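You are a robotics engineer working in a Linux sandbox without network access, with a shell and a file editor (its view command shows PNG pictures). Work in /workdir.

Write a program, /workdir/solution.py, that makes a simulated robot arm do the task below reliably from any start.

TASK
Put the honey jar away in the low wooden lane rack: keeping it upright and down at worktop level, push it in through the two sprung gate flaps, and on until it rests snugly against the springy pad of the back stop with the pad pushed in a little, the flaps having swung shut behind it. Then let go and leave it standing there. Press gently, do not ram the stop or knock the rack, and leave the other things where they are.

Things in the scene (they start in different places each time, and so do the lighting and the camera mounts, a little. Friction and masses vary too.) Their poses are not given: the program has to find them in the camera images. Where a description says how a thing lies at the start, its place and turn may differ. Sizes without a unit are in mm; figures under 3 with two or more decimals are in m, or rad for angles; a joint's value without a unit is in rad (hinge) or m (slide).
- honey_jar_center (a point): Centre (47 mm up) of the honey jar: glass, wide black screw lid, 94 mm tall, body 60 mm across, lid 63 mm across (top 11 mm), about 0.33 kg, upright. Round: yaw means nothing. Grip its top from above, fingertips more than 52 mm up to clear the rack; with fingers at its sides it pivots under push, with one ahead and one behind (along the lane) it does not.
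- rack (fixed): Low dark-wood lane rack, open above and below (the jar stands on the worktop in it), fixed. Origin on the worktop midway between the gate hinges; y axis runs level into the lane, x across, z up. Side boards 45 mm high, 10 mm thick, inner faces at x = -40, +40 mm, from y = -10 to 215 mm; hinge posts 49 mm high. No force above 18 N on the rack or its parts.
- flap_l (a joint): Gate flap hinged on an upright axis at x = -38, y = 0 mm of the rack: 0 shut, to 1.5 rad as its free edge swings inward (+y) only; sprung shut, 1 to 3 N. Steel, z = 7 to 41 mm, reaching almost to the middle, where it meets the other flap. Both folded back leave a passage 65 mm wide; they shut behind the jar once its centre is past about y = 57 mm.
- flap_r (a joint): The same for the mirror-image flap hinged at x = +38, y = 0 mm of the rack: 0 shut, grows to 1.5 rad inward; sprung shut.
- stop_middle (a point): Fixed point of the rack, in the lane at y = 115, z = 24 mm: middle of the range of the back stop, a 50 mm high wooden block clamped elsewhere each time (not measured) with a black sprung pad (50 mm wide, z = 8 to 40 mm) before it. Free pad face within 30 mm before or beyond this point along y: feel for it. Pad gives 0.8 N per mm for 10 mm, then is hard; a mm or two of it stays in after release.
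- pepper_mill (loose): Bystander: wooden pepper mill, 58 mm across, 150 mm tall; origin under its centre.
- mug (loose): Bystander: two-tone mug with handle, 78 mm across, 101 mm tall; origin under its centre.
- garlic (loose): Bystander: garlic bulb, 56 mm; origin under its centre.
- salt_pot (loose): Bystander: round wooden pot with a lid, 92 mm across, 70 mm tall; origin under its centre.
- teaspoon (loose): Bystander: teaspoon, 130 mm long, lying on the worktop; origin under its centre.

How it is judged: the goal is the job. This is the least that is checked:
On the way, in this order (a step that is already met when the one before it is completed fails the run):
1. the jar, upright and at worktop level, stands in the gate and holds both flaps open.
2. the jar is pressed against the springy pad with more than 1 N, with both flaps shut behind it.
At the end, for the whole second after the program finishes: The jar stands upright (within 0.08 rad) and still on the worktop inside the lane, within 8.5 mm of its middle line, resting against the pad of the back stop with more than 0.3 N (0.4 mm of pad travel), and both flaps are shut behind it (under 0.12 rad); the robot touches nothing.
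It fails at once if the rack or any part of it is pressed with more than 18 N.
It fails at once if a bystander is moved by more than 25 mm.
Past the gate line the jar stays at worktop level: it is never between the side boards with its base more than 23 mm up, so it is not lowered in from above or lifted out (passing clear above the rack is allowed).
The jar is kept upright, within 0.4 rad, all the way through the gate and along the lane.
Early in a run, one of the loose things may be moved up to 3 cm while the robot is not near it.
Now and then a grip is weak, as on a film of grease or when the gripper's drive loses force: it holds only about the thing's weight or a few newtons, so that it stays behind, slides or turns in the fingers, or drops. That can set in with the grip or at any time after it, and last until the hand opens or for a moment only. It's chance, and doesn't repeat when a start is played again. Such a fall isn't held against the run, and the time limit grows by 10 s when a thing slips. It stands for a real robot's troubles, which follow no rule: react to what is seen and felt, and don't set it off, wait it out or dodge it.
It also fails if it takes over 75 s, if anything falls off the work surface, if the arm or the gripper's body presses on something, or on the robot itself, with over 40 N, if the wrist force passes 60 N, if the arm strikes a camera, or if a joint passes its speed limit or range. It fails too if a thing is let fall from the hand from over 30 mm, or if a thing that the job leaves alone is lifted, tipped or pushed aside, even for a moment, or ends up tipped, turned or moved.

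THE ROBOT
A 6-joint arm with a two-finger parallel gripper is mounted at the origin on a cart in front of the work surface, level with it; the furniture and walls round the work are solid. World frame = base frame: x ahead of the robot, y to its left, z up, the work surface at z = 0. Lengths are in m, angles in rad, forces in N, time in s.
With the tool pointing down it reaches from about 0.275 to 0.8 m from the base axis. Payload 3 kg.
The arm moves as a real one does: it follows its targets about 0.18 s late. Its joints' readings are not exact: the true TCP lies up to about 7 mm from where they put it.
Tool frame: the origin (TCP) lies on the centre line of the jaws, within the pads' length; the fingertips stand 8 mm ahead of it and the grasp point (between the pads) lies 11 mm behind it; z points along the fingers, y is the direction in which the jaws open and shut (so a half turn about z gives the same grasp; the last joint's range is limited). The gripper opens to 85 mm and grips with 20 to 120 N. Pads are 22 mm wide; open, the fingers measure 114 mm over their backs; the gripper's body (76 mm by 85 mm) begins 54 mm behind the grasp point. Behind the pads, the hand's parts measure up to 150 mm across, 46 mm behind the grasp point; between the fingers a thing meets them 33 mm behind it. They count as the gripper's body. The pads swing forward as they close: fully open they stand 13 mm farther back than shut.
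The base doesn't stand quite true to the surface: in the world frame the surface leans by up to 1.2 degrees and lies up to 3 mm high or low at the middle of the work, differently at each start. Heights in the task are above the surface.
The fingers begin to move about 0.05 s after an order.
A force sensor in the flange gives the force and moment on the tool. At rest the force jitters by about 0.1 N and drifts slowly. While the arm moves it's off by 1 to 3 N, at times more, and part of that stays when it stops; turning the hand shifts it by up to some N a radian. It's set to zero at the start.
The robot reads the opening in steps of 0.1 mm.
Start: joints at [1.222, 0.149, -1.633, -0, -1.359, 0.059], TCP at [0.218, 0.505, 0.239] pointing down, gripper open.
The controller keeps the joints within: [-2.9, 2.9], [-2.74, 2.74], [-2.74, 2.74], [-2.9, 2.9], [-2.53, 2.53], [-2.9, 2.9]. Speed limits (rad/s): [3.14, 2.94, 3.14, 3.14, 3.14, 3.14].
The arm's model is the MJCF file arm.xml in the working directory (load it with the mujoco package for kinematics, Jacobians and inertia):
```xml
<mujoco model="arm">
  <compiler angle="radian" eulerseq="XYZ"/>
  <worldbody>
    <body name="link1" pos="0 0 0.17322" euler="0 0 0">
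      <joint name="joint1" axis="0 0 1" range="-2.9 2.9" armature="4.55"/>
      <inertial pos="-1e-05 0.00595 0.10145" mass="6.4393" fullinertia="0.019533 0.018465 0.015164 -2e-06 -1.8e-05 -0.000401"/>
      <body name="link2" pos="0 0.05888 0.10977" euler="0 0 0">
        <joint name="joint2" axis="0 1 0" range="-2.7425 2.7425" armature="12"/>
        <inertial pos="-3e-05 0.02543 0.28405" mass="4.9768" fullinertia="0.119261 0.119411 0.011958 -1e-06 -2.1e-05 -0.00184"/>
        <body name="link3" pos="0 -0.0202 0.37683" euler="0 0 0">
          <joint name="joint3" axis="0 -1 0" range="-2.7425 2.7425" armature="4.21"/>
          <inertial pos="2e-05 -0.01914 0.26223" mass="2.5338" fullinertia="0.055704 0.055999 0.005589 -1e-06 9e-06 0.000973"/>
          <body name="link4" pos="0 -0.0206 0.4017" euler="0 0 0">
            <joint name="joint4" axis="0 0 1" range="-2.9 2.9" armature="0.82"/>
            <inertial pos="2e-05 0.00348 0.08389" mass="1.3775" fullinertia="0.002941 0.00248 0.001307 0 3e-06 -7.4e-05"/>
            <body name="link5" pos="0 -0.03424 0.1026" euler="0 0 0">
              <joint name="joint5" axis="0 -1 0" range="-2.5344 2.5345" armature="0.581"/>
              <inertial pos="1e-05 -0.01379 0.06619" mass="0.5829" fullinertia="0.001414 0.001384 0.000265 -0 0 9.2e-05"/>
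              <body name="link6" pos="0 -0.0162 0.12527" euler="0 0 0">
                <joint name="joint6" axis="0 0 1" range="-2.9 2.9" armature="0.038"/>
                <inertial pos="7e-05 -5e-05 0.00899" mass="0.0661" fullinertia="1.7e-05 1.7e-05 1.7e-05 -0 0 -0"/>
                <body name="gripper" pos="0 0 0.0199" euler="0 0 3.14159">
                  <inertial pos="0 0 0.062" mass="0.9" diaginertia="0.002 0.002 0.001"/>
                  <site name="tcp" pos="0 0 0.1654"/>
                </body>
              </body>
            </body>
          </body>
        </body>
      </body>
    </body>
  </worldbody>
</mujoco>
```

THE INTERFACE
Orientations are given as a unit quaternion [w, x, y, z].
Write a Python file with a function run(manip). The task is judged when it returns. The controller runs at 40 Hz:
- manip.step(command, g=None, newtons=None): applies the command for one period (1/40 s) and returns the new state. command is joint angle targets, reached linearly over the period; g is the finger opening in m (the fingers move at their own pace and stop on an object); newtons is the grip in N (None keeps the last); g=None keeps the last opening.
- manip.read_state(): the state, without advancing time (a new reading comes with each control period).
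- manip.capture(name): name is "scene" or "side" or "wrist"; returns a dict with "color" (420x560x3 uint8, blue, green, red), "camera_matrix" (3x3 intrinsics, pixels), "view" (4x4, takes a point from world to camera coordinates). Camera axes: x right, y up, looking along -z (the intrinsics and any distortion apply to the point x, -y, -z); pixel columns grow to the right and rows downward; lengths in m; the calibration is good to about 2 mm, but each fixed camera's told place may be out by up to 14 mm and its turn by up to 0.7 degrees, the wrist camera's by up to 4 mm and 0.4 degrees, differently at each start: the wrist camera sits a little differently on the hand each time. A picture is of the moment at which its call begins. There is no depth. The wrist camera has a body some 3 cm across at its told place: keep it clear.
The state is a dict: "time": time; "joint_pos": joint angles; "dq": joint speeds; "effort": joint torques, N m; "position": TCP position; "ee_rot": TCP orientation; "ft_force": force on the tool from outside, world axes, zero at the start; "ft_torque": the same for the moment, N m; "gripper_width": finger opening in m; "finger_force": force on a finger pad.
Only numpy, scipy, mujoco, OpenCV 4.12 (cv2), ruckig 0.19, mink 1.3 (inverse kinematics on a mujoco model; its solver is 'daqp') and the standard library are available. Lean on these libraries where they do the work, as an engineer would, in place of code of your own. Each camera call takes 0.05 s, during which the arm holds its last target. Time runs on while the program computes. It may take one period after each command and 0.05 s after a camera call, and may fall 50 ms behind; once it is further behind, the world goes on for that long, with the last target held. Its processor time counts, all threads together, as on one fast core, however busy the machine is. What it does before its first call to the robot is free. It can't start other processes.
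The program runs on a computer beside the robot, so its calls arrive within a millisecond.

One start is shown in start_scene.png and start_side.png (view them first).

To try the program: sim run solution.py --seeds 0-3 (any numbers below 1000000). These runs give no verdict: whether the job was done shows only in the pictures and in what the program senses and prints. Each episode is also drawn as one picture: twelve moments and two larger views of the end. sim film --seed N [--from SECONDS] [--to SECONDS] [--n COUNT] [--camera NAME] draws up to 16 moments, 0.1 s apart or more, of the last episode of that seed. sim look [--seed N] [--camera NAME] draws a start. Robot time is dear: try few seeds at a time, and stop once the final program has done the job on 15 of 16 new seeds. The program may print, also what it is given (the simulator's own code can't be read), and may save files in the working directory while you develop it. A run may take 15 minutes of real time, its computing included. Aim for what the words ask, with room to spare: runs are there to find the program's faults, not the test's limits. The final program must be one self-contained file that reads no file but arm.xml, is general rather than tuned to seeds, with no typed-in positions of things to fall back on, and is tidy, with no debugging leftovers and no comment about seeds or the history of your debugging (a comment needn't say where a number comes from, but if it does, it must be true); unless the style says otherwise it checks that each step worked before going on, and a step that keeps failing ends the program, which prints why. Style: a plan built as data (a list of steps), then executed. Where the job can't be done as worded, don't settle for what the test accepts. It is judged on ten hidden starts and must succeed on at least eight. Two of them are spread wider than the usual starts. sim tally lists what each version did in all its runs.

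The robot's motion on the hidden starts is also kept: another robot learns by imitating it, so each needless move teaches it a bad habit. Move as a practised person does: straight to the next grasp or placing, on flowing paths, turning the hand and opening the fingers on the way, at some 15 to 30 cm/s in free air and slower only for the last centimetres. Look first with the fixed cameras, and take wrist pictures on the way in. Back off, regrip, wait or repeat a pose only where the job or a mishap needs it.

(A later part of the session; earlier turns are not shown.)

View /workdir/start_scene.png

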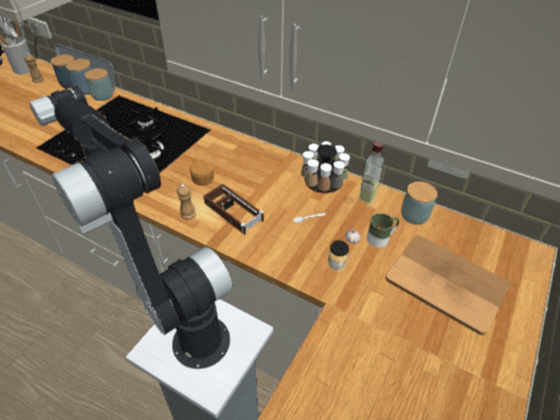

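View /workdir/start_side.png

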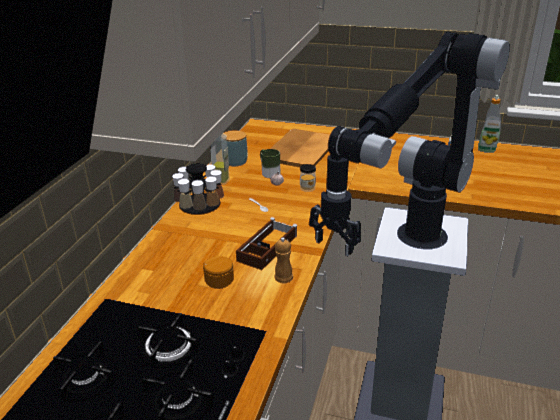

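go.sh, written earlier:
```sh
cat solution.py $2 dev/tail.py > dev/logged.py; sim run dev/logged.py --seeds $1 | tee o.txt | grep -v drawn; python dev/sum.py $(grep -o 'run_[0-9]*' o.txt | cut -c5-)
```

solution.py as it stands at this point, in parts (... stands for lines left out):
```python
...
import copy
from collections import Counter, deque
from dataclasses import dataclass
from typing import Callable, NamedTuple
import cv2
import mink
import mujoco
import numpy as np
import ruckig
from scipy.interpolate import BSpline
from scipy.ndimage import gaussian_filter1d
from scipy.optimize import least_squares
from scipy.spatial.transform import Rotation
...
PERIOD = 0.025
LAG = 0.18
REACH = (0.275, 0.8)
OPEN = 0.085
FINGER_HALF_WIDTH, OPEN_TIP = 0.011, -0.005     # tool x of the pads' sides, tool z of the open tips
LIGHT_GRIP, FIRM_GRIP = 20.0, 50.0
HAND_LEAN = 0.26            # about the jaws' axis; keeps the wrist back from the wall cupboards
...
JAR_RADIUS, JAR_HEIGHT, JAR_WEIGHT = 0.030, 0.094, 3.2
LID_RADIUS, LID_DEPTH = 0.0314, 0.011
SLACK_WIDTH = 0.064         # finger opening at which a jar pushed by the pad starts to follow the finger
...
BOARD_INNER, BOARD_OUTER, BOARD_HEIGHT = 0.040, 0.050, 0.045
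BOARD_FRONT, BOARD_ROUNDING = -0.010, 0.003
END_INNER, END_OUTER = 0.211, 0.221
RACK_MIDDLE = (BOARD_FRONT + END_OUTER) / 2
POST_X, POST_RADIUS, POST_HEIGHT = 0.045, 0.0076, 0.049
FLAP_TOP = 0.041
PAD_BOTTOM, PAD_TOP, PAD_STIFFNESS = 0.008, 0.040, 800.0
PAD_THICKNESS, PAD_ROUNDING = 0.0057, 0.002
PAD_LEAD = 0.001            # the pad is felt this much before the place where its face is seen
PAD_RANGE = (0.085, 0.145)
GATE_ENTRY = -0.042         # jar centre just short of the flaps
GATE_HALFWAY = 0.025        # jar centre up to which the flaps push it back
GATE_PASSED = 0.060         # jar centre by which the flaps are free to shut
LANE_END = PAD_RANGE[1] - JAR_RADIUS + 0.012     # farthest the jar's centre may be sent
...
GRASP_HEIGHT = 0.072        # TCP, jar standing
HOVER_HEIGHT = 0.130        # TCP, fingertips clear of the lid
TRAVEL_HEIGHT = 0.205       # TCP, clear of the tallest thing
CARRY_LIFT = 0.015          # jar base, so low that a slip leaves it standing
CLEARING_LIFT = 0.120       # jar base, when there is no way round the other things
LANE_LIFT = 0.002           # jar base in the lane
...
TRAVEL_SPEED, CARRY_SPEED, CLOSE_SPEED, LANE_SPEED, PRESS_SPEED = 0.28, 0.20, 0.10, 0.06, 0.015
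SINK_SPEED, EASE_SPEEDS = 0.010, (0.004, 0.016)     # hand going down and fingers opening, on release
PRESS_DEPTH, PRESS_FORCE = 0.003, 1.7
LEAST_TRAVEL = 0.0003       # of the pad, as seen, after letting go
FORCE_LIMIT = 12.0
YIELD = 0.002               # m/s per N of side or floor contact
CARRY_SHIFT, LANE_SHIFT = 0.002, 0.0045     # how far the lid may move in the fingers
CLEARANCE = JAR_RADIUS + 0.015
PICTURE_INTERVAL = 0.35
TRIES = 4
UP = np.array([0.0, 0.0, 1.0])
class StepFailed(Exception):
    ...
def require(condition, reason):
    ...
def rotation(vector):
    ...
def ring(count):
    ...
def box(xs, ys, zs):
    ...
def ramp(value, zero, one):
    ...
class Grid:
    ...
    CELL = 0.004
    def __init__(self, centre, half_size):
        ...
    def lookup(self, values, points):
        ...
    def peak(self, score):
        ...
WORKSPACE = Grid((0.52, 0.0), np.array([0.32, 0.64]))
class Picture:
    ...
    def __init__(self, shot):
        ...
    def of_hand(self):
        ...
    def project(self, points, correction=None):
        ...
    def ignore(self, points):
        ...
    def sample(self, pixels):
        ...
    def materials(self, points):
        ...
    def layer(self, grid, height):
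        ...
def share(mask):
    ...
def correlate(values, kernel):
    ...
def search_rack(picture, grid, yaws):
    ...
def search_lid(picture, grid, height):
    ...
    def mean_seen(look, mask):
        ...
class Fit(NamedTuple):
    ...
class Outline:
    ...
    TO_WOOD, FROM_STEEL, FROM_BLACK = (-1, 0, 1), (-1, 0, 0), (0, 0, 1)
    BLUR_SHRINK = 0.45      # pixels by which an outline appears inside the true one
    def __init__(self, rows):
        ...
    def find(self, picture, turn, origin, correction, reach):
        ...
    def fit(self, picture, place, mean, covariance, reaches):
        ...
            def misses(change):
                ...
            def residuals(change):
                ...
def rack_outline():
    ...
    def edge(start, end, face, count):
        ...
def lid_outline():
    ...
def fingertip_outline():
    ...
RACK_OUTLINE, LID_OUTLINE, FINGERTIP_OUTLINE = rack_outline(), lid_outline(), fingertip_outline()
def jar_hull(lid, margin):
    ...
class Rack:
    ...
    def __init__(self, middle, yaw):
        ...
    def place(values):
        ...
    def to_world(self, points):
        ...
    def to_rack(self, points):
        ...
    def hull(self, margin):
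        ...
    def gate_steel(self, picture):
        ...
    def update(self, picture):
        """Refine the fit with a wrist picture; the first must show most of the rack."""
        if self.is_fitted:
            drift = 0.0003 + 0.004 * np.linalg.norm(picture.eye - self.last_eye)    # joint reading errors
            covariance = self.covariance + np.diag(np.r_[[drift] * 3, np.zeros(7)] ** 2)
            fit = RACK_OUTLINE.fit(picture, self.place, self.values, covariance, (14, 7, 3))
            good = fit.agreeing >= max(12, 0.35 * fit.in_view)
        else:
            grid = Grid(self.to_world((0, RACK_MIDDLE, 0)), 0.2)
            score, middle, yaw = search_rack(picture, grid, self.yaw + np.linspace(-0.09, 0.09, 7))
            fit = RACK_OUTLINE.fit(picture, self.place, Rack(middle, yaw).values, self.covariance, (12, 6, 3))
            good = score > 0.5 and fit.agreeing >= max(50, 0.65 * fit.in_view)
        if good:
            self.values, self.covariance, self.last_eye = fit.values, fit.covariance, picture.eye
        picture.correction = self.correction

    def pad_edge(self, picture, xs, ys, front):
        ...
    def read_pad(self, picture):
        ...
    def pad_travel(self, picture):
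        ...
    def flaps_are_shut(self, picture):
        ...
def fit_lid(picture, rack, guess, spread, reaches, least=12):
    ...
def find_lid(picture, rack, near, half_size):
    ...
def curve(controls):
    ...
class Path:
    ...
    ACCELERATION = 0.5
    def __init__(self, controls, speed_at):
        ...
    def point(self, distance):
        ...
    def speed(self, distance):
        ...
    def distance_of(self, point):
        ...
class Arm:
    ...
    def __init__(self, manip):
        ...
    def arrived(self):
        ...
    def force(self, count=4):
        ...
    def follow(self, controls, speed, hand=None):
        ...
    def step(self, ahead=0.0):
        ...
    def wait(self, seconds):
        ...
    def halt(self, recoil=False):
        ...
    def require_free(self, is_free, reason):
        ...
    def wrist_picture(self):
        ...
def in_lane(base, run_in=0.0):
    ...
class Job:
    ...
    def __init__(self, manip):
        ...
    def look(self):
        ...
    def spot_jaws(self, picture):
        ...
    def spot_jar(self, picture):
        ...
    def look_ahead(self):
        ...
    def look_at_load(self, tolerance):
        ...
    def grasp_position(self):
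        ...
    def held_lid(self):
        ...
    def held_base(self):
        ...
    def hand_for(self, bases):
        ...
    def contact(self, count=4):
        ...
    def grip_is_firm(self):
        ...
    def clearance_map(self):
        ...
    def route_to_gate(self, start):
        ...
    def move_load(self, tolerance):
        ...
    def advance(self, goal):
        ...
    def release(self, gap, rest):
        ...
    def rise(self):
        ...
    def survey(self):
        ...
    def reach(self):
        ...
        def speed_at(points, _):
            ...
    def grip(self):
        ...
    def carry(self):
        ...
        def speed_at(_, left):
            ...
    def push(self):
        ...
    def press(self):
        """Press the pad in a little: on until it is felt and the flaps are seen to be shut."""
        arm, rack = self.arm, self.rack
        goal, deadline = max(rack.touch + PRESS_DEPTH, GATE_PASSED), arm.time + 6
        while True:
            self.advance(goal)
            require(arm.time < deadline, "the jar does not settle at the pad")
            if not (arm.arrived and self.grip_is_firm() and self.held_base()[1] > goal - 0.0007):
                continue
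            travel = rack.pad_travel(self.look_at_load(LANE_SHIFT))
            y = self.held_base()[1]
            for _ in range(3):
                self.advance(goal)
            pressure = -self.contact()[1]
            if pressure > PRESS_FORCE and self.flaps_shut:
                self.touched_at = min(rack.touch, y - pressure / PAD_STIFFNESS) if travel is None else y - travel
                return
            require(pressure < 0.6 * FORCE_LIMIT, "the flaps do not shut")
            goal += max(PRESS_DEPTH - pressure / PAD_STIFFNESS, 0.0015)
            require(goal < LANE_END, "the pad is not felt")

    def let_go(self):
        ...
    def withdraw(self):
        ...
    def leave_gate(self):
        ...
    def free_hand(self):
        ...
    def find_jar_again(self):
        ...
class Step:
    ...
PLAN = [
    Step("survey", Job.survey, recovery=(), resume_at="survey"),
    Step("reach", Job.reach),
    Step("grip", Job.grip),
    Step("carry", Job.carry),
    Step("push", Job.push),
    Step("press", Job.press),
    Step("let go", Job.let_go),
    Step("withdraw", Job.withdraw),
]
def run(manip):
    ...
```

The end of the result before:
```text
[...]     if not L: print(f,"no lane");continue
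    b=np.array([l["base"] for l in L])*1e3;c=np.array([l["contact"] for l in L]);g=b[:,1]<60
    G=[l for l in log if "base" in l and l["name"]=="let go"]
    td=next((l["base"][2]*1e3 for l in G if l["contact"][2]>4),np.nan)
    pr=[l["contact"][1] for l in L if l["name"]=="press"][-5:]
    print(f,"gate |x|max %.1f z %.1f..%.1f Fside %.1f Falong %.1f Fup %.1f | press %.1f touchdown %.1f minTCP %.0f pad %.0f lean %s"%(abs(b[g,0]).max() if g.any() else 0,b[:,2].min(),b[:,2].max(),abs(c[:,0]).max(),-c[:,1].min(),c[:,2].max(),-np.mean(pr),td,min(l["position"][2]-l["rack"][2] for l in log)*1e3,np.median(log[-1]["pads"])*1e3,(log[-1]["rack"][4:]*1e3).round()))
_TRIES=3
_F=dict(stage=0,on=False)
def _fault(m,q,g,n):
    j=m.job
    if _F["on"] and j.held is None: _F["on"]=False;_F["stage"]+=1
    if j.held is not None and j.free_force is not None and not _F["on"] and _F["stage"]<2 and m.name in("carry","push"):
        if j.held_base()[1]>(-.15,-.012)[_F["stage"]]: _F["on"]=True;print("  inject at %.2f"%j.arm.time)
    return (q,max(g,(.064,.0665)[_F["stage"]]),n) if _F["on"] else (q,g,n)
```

```bash
cd /workdir && cat -n solution.py | sed -n '730,804p;995,1100p'; sim tally | tail -30
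```

```text
   730	            for run_in in (0.3, 0.1):
   731	                turn_in = np.array([0, GATE_ENTRY - 0.015 - run_in * np.hypot(x, y - GATE_ENTRY)])
   732	                across = np.array([turn_in[1] - y, x]) / np.linalg.norm(turn_in - (x, y))
   733	                midway = (turn_in + (x, y)) / 2 + swerve * across
   734	                route = [*lift, (*midway, z / 2 + CARRY_LIFT), (*turn_in, 0.8 * CARRY_LIFT), *entry]
   735	                points = curve([start, *route])[0]
   736	                points = points[np.hypot(points[:, 0], np.minimum(points[:, 1] - GATE_ENTRY, 0)) > 0.012]
   737	                if WORKSPACE.lookup(clearance, self.rack.to_world(points)).min(initial=np.inf) >= wanted:
   738	                    return route
   739	        above, heights = entry[0][:2], (0.8 * CLEARING_LIFT, 1.2 * CLEARING_LIFT)
   740	        return [*lift, *((x, y, high) for high in heights), *((*above, high) for high in heights[::-1]),
   741	                (*above, CARRY_LIFT), *entry]
   742	
   743	    # Moving with the jar in hand
   744	
   745	    def move_load(self, tolerance):
   746	        """Run one period with the jar in hand; fail if it gets loose or is pressed too hard."""
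   747	        arm = self.arm
   748	        y = max(self.held_base()[1], GATE_ENTRY)
   749	        arm.trim = self.hand_for(self.nudge + (0, y, 0)) - self.lane_origin - y * self.lane_direction
   750	        if arm.picture_due:
   751	            self.look_at_load(tolerance)
   752	        else:
   753	            arm.step()
   754	        require(abs(arm.width - self.held_width) < 0.003, "the fingers have lost their hold")
   755	        across, along, up = self.contact(2)
   756	        if self.firm_at is None and up < JAR_WEIGHT + 1:
   757	            arm.grip_force, self.firm_at = FIRM_GRIP, arm.time
   758	        arm.require_free(np.hypot(across, along) < FORCE_LIMIT and up < 3 * FORCE_LIMIT,
   759	                         "the jar meets too much resistance")
   760	
   761	    def advance(self, goal):
   762	        """Run one period along the lane toward jar position `goal`, yielding to side and floor.
   763	
   764	        A jar that has only slid down onto the worktop is still pushed well by the rear finger.
   765	        """
   766	        arm = self.arm
   767	        arm.goal = np.clip(arm.path.length - (LANE_END - goal), 0, arm.path.length)
   768	        self.move_load(LANE_SHIFT)
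   769	        side, along, up = self.contact()
   770	        self.nudge[2] = min(self.nudge[2] + YIELD * PERIOD * np.clip(up - JAR_WEIGHT - 1, 0, 2), 0.003)
   771	        if self.grip_is_firm():
   772	            self.nudge[0] = np.clip(self.nudge[0] + YIELD * PERIOD * (side - np.clip(side, -2.5, 2.5)), -0.005, 0.005)
   773	            y = self.held_base()[1]
   774	            if y < GATE_ENTRY + 0.008 or GATE_PASSED + 0.003 < y < self.rack.touch - 0.002:
   775	                self.free_force = self.free_force + 0.15 * along * self.lane_direction
   776	
   777	    def release(self, gap, rest):
   778	        """Stand the jar down from `gap` above the worktop and ease it back to `rest` along the lane.
   779	
   780	        A quick release would let the spring flick the jar away. The pads swing up as they open
   781	        and would tilt it, so the hand keeps sinking meanwhile.
   782	        """
   783	        arm = self.arm
   784	        floor = arm.position[2] - gap
   785	        sink = 0.004 + 0.7 * np.clip(self.held_base()[1] - rest, 0, 0.007)
   786	        arm.follow([(*arm.target[:2], floor - sink)],
   787	                   lambda points, _: np.interp(points[:, 2] - floor, (0.003, 0.03), (SINK_SPEED, CLOSE_SPEED)))
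   788	        while gap > 0 and arm.position[2] > floor - 0.002 and self.contact(1)[2] < JAR_WEIGHT + 0.3:
   789	            arm.step()
   790	        arm.opening = max(arm.width, 2 * LID_RADIUS)
   791	        while arm.opening < OPEN:
   792	            arm.step()
   793	            depth = self.held_base()[1] - rest - (arm.width - SLACK_WIDTH) / 2
   794	            if depth < 0:
   795	                break
   796	            arm.opening += np.interp(depth, (0.0012, 0.002), EASE_SPEEDS) * PERIOD
   797	        arm.opening, arm.goal, self.held = OPEN, arm.progress, None
   798	
   799	    def rise(self):
   800	        arm = self.arm
   801	        arm.follow([(*arm.target[:2], max(arm.target[2], TRAVEL_HEIGHT - 0.03))], CARRY_SPEED)
   802	        while not arm.arrived:
   803	            arm.step()
   804	
   995	    def find_jar_again(self):
   996	        """See whether the jar stands between the open fingers; if not, look from above."""
   997	        arm = self.arm
   998	        if self.lid_seen and arm.position[2] < HOVER_HEIGHT - 0.02 and self.spot_jar(self.look()):
   999	            across, along, _ = abs(arm.axes.T @ (self.grasp_position() - arm.position))
  1000	            if across < 0.02 and along < 0.012:
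  1001	                return
  1002	        self.rise()
  1003	        self.lid_seen = False
  1004	        if not self.rack.is_fitted:
  1005	            self.rack = None
  1006	        if self.rack is None or not self.spot_jar(self.look()):
  1007	            self.survey()
  1008	
  1009	
  1010	@dataclass(frozen=True)
  1011	class Step:
  1012	    """One step of the plan; `act` raises StepFailed if it does not work."""
  1013	
  1014	    name: str
  1015	    act: Callable[[Job], None]
  1016	    recovery: tuple = (Job.leave_gate, Job.free_hand, Job.find_jar_again)
  1017	    resume_at: str = "reach"
  1018	
  1019	
  1020	PLAN = [
  1021	    Step("survey", Job.survey, recovery=(), resume_at="survey"),
  1022	    Step("reach", Job.reach),
  1023	    Step("grip", Job.grip),
  1024	    Step("carry", Job.carry),
  1025	    Step("push", Job.push),
  1026	    Step("press", Job.press),
  1027	    Step("let go", Job.let_go),
  1028	    Step("withdraw", Job.withdraw),
  1029	]
  1030	
  1031	
  1032	def run(manip):
  1033	    job, failures = Job(manip), Counter()
  1034	    names = [step.name for step in PLAN]
  1035	    index = 0
  1036	    while index < len(PLAN):
  1037	        step = PLAN[index]
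  1038	        try:
  1039	            step.act(job)
  1040	            index += 1
  1041	        except StepFailed as failure:
  1042	            failures[step.name] += 1
  1043	            print(f"Step '{step.name}' failed at {job.arm.time:.1f} s: {failure}.")
  1044	            try:
  1045	                for action in step.recovery:
  1046	                    action(job)
  1047	                require(failures[step.name] < TRIES, f"step '{step.name}' has failed {TRIES} times")
  1048	            except StepFailed as reason:
  1049	                print(f"Giving up: {reason}.")
  1050	                return
  1051	            index = names.index(step.resume_at)
versions 1-4: 5 runs
version 5, dev/logged.py: 1 runs, on seeds 1; peak wrist force 15 N, highest fall 0 mm, largest shift of a thing to be left alone 0 mm
version 6, dev/logged.py: 3 runs, on seeds 1-3; peak wrist force 28 N, highest fall 0 mm, largest shift of a thing to be left alone 0 mm
version 7, dev/logged.py: 1 runs, on seeds 2; peak wrist force 28 N, highest fall 2 mm, largest shift of a thing to be left alone 0 mm
version 8, dev/logged.py: 1 runs, on seeds 2; peak wrist force 13 N, highest fall 0 mm, largest shift of a thing to be left alone 0 mm
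version 9, dev/logged.py: 2 runs, on seeds 2-3; peak wrist force 13 N, highest fall 0 mm, largest shift of a thing to be left alone 0 mm
version 10, dev/logged.py: 4 runs, on seeds 2,4-6; peak wrist force 17 N, highest fall 0 mm, largest shift of a thing to be left alone 0 mm
version 11, dev/logged.py: 1 runs, on seeds 2; peak wrist force 13 N, highest fall 0 mm, largest shift of a thing to be left alone 0 mm
version 12, dev/logged.py: 1 runs, on seeds 2; peak wrist force 38 N, highest fall 0 mm, largest shift of a thing to be left alone 0 mm
version 13, dev/logged.py: 2 runs, on seeds 2,4; peak wrist force 13 N, highest fall 0 mm, largest shift of a thing to be left alone 0 mm
version 14, dev/logged.py: 1 runs, on seeds 7; peak wrist force 15 N, highest fall 3 mm, largest shift of a thing to be left alone 0 mm
version 15, dev/logged.py: 5 runs, on seeds 21,26-27,43-44; peak wrist force 43 N, highest fall 0 mm, largest shift of a thing to be left alone 0 mm
version 16, dev/logged.py: 3 runs, on seeds 21,26,44; peak wrist force 25 N, highest fall 0 mm, largest shift of a thing to be left alone 0 mm
The program as it stands hasn't run.
```

```bash
cd /workdir && ls -t data/*.pkl | head -4; cat dev/show.py; cat > dev/t3.py <<'E'
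import sys,pickle,numpy as np
sys.path.insert(0,'.')
import solution as S
for f in sys.argv[1:]:
    log,pics=pickle.load(open(f,"rb"))
    print(f)
    for p in pics:
        if p["cam"]!="wrist" or p["name"] not in("push","press","let go"): continue
        r=S.Rack((0,0),0);r.values=p["rack"];r.pad=p["pads"][0]
        P=S.Picture(p);P.correction=r.correction;P.velocity=p["vel"]
        t=r.pad_travel(P)
        print("  ",p["name"],"t %.2f"%p["state"]["time"],"pad %.2f touch %.2f"%(r.pad*1e3,r.touch*1e3),"y %.2f"%(p["base"][1]*1e3) if "base" in p else "", "F %.2f"%-p["contact"][1] if "base" in p else "","travel",None if t is None else round(t*1e3,2))
E
python dev/t3.py $(ls -t data/*.pkl | head -3)
```

```text
data/run_15352.pkl
data/run_84926.pkl
data/run_43575.pkl
data/run_61858.pkl
import sys,pickle,cv2,numpy as np
sys.path.insert(0,"/workdir");import solution as S
from scipy.spatial.transform import Rotation as R
np.set_printoptions(precision=1,suppress=True,linewidth=220,floatmode="fixed")
log,pics=pickle.load(open("data/run_%s.pkl"%sys.argv[1],"rb"));t0,t1,k=float(sys.argv[2]),float(sys.argv[3]),int(sys.argv[4])
for l in [l for l in log if t0<=l["time"]<=t1][::k]:
    print("%.2f %-7s"%(l["time"],l["name"][:7]),l["position"]*1e3,"w%.1f ff%.0f"%(l["gripper_width"]*1e3,l["finger_force"]),*((l["base"]*1e3,"c",l["contact"],"n",l["nudge"][[0,2]]*1e3) if "base" in l else ("err",(l["position"]-l["target"][:3])*1e3,l["ft_force"])))
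ims=[]
for p in pics:
    t=p["state"]["time"]
    if p["cam"]!="wrist" or not t0<=t<=t1: continue
    n=next((l for l in log if l["time"]>t+.06),log[-1]);r=n["rack"];P=S.Picture(p);P.correction=r[6:];P.velocity=p.get("vel",np.zeros(3));im=p["color"].copy()
    print("pic %.2f"%t,r*1e3,"lid",n["lid"]*1e3,"held",None if n["held"] is None else n["held"]*1e3,np.array(n["pads"][-1:])*1e3)
    A,o,_=S.Rack.place(r)
    for q in P.project(S.RACK_OUTLINE.core@A.T+o)[::2]: cv2.circle(im,tuple(np.clip(np.round(q),-9,999).astype(int)),1,(0,255,0),-1)
    lid=n["lid"] if n["held"] is None else p["state"]["position"]+R.from_quat(p["state"]["ee_rot"],scalar_first=True).apply(n["held"])
    for q in (P if n["held"] is None else P.of_hand()).project(S.LID_OUTLINE.core@A.T+lid)[::2]: cv2.circle(im,tuple(np.clip(np.round(q),-9,999).astype(int)),1,(255,0,255),-1)
    cv2.putText(im,"%.2f"%t,(5,20),0,.7,(255,255,255),2);ims.append(cv2.resize(im,None,fx=.85,fy=.85,interpolation=cv2.INTER_AREA))
if ims:
  while len(ims)%4: ims.append(ims[0]*0)
  cv2.imwrite("pics/z.png",np.vstack([np.hstack(ims[i:i+4]) for i in range(0,len(ims),4)]))
data/run_15352.pkl
   push t 8.57 pad 123.27 touch 92.27 y -19.34 F 2.81 travel None
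   push t 8.95 pad 123.27 touch 92.27 y 3.92 F 3.14 travel None
   push t 9.32 pad 123.27 touch 92.27 y 26.15 F 2.83 travel -0.03
   push t 9.70 pad 123.27 touch 92.27 y 49.10 F -1.01 travel -0.4
   push t 10.07 pad 123.02 touch 92.02 y 71.00 F -0.45 travel 0.09
   push t 10.45 pad 123.26 touch 92.26 y 87.76 F -0.07 travel -0.05
   press t 10.82 pad 122.97 touch 91.97 y 93.63 F 1.95 travel 2.02
   press t 10.95 pad 122.97 touch 91.97 y 94.40 F 2.16 travel 2.72
   let go t 12.50 pad 122.97 touch 91.97   travel 0.72
data/run_84926.pkl
   push t 6.85 pad 131.52 touch 100.52 y -30.37 F 1.44 travel None
   push t 7.22 pad 131.52 touch 100.52 y -8.22 F 3.89 travel None
   push t 7.60 pad 131.52 touch 100.52 y 14.70 F 4.08 travel None
   push t 7.97 pad 131.52 touch 100.52 y 37.23 F 0.82 travel 1.75
   push t 8.38 pad 131.52 touch 100.52 y 60.96 F -0.43 travel 1.48
   push t 8.78 pad 132.90 touch 101.90 y 85.25 F 0.54 travel 0.23
   push t 9.18 pad 133.63 touch 102.63 y 98.80 F -0.25 travel -0.18
   press t 9.57 pad 133.80 touch 102.80 y 104.53 F 2.06 travel 2.18
   press t 9.68 pad 133.80 touch 102.80 y 105.36 F 2.53 travel 2.93
   let go t 11.15 pad 133.80 touch 102.80   travel 0.78
data/run_43575.pkl
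   push t 6.42 pad 97.73 touch 66.73 y -33.95 F 0.54 travel None
   push t 6.80 pad 97.73 touch 66.73 y -11.97 F 4.45 travel None
   push t 7.17 pad 97.73 touch 66.73 y 11.02 F 2.27 travel -3.16
   push t 7.55 pad 94.51 touch 63.51 y 33.60 F 1.78 travel -0.15
   push t 7.92 pad 94.31 touch 63.31 y 55.51 F -1.64 travel 0.14
   press t 8.30 pad 94.40 touch 63.40 y 65.40 F 2.27 travel 2.46
   press t 8.40 pad 94.40 touch 63.40 y 65.97 F 2.16 travel 3.11
   let go t 10.47 pad 94.40 touch 63.40   travel 0.96
```

```bash
cd /workdir && python - <<'E'
s=open('solution.py').read()
s=s.replace("np.linspace(-0.09, 0.09, 7)","np.linspace(-0.06, 0.06, 5)")
s=s.replace("""                self.touched_at = min(rack.touch, y - pressure / PAD_STIFFNESS) if travel is None else y - travel
""","""                expected, felt = rack.touch, y - pressure / PAD_STIFFNESS
                self.touched_at = min(expected, felt) if travel is None else np.median((expected, felt, y - travel))
""")
open('solution.py','w').write(s)
E
python -m pyflakes solution.py; awk 'length>120{print FILENAME": "FNR}' solution.py; for n in $(grep -oE '\b[A-Z][A-Z_]{2,}\b' solution.py | sort -u); do c=$(grep -ow $n solution.py | wc -l); [ $c -lt 2 ] && echo unused $n; done; sh dev/go.sh 7 dev/fault.py
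```

```text
unused BORDER_CONSTANT
unused INTER_LINEAR
unused INTER_NEAREST
unused MORPH_OPEN
seed 7: ran (19.7 s, 0.05 s of it while the program computed)
  peaks (forces smoothed over 0.04 s; joint_speed as a share of its limit): {'wrist_N': 22.93, 'joint_speed': 0.3}
  printed:
      inject at 7.22
    Step 'carry' failed at 7.3 s: the grip is weak.
      inject at 10.53
    Step 'push' failed at 10.6 s: the fingers have lost their hold.
    The jar is put away, 0.1 mm off the middle line, with the pad in by 0.93 mm.
    data/run_93354.pkl survey@0.00 reach@0.10 grip@4.83 carry@5.28 reach@8.15 grip@8.53 carry@8.97 push@10.00 reach@12.75 grip@12.90 carry@13.35 push@13.78 press@15.75 let go@16.23 withdraw@17.50
1 run
93354 gate |x|max 2.3 z -0.8..4.0 Fside 6.2 Falong 10.7 Fup 9.5 | press 2.4 touchdown 0.3 minTCP 63 pad 104 lean [12. -0.  1.  3. -9.  0.]
```

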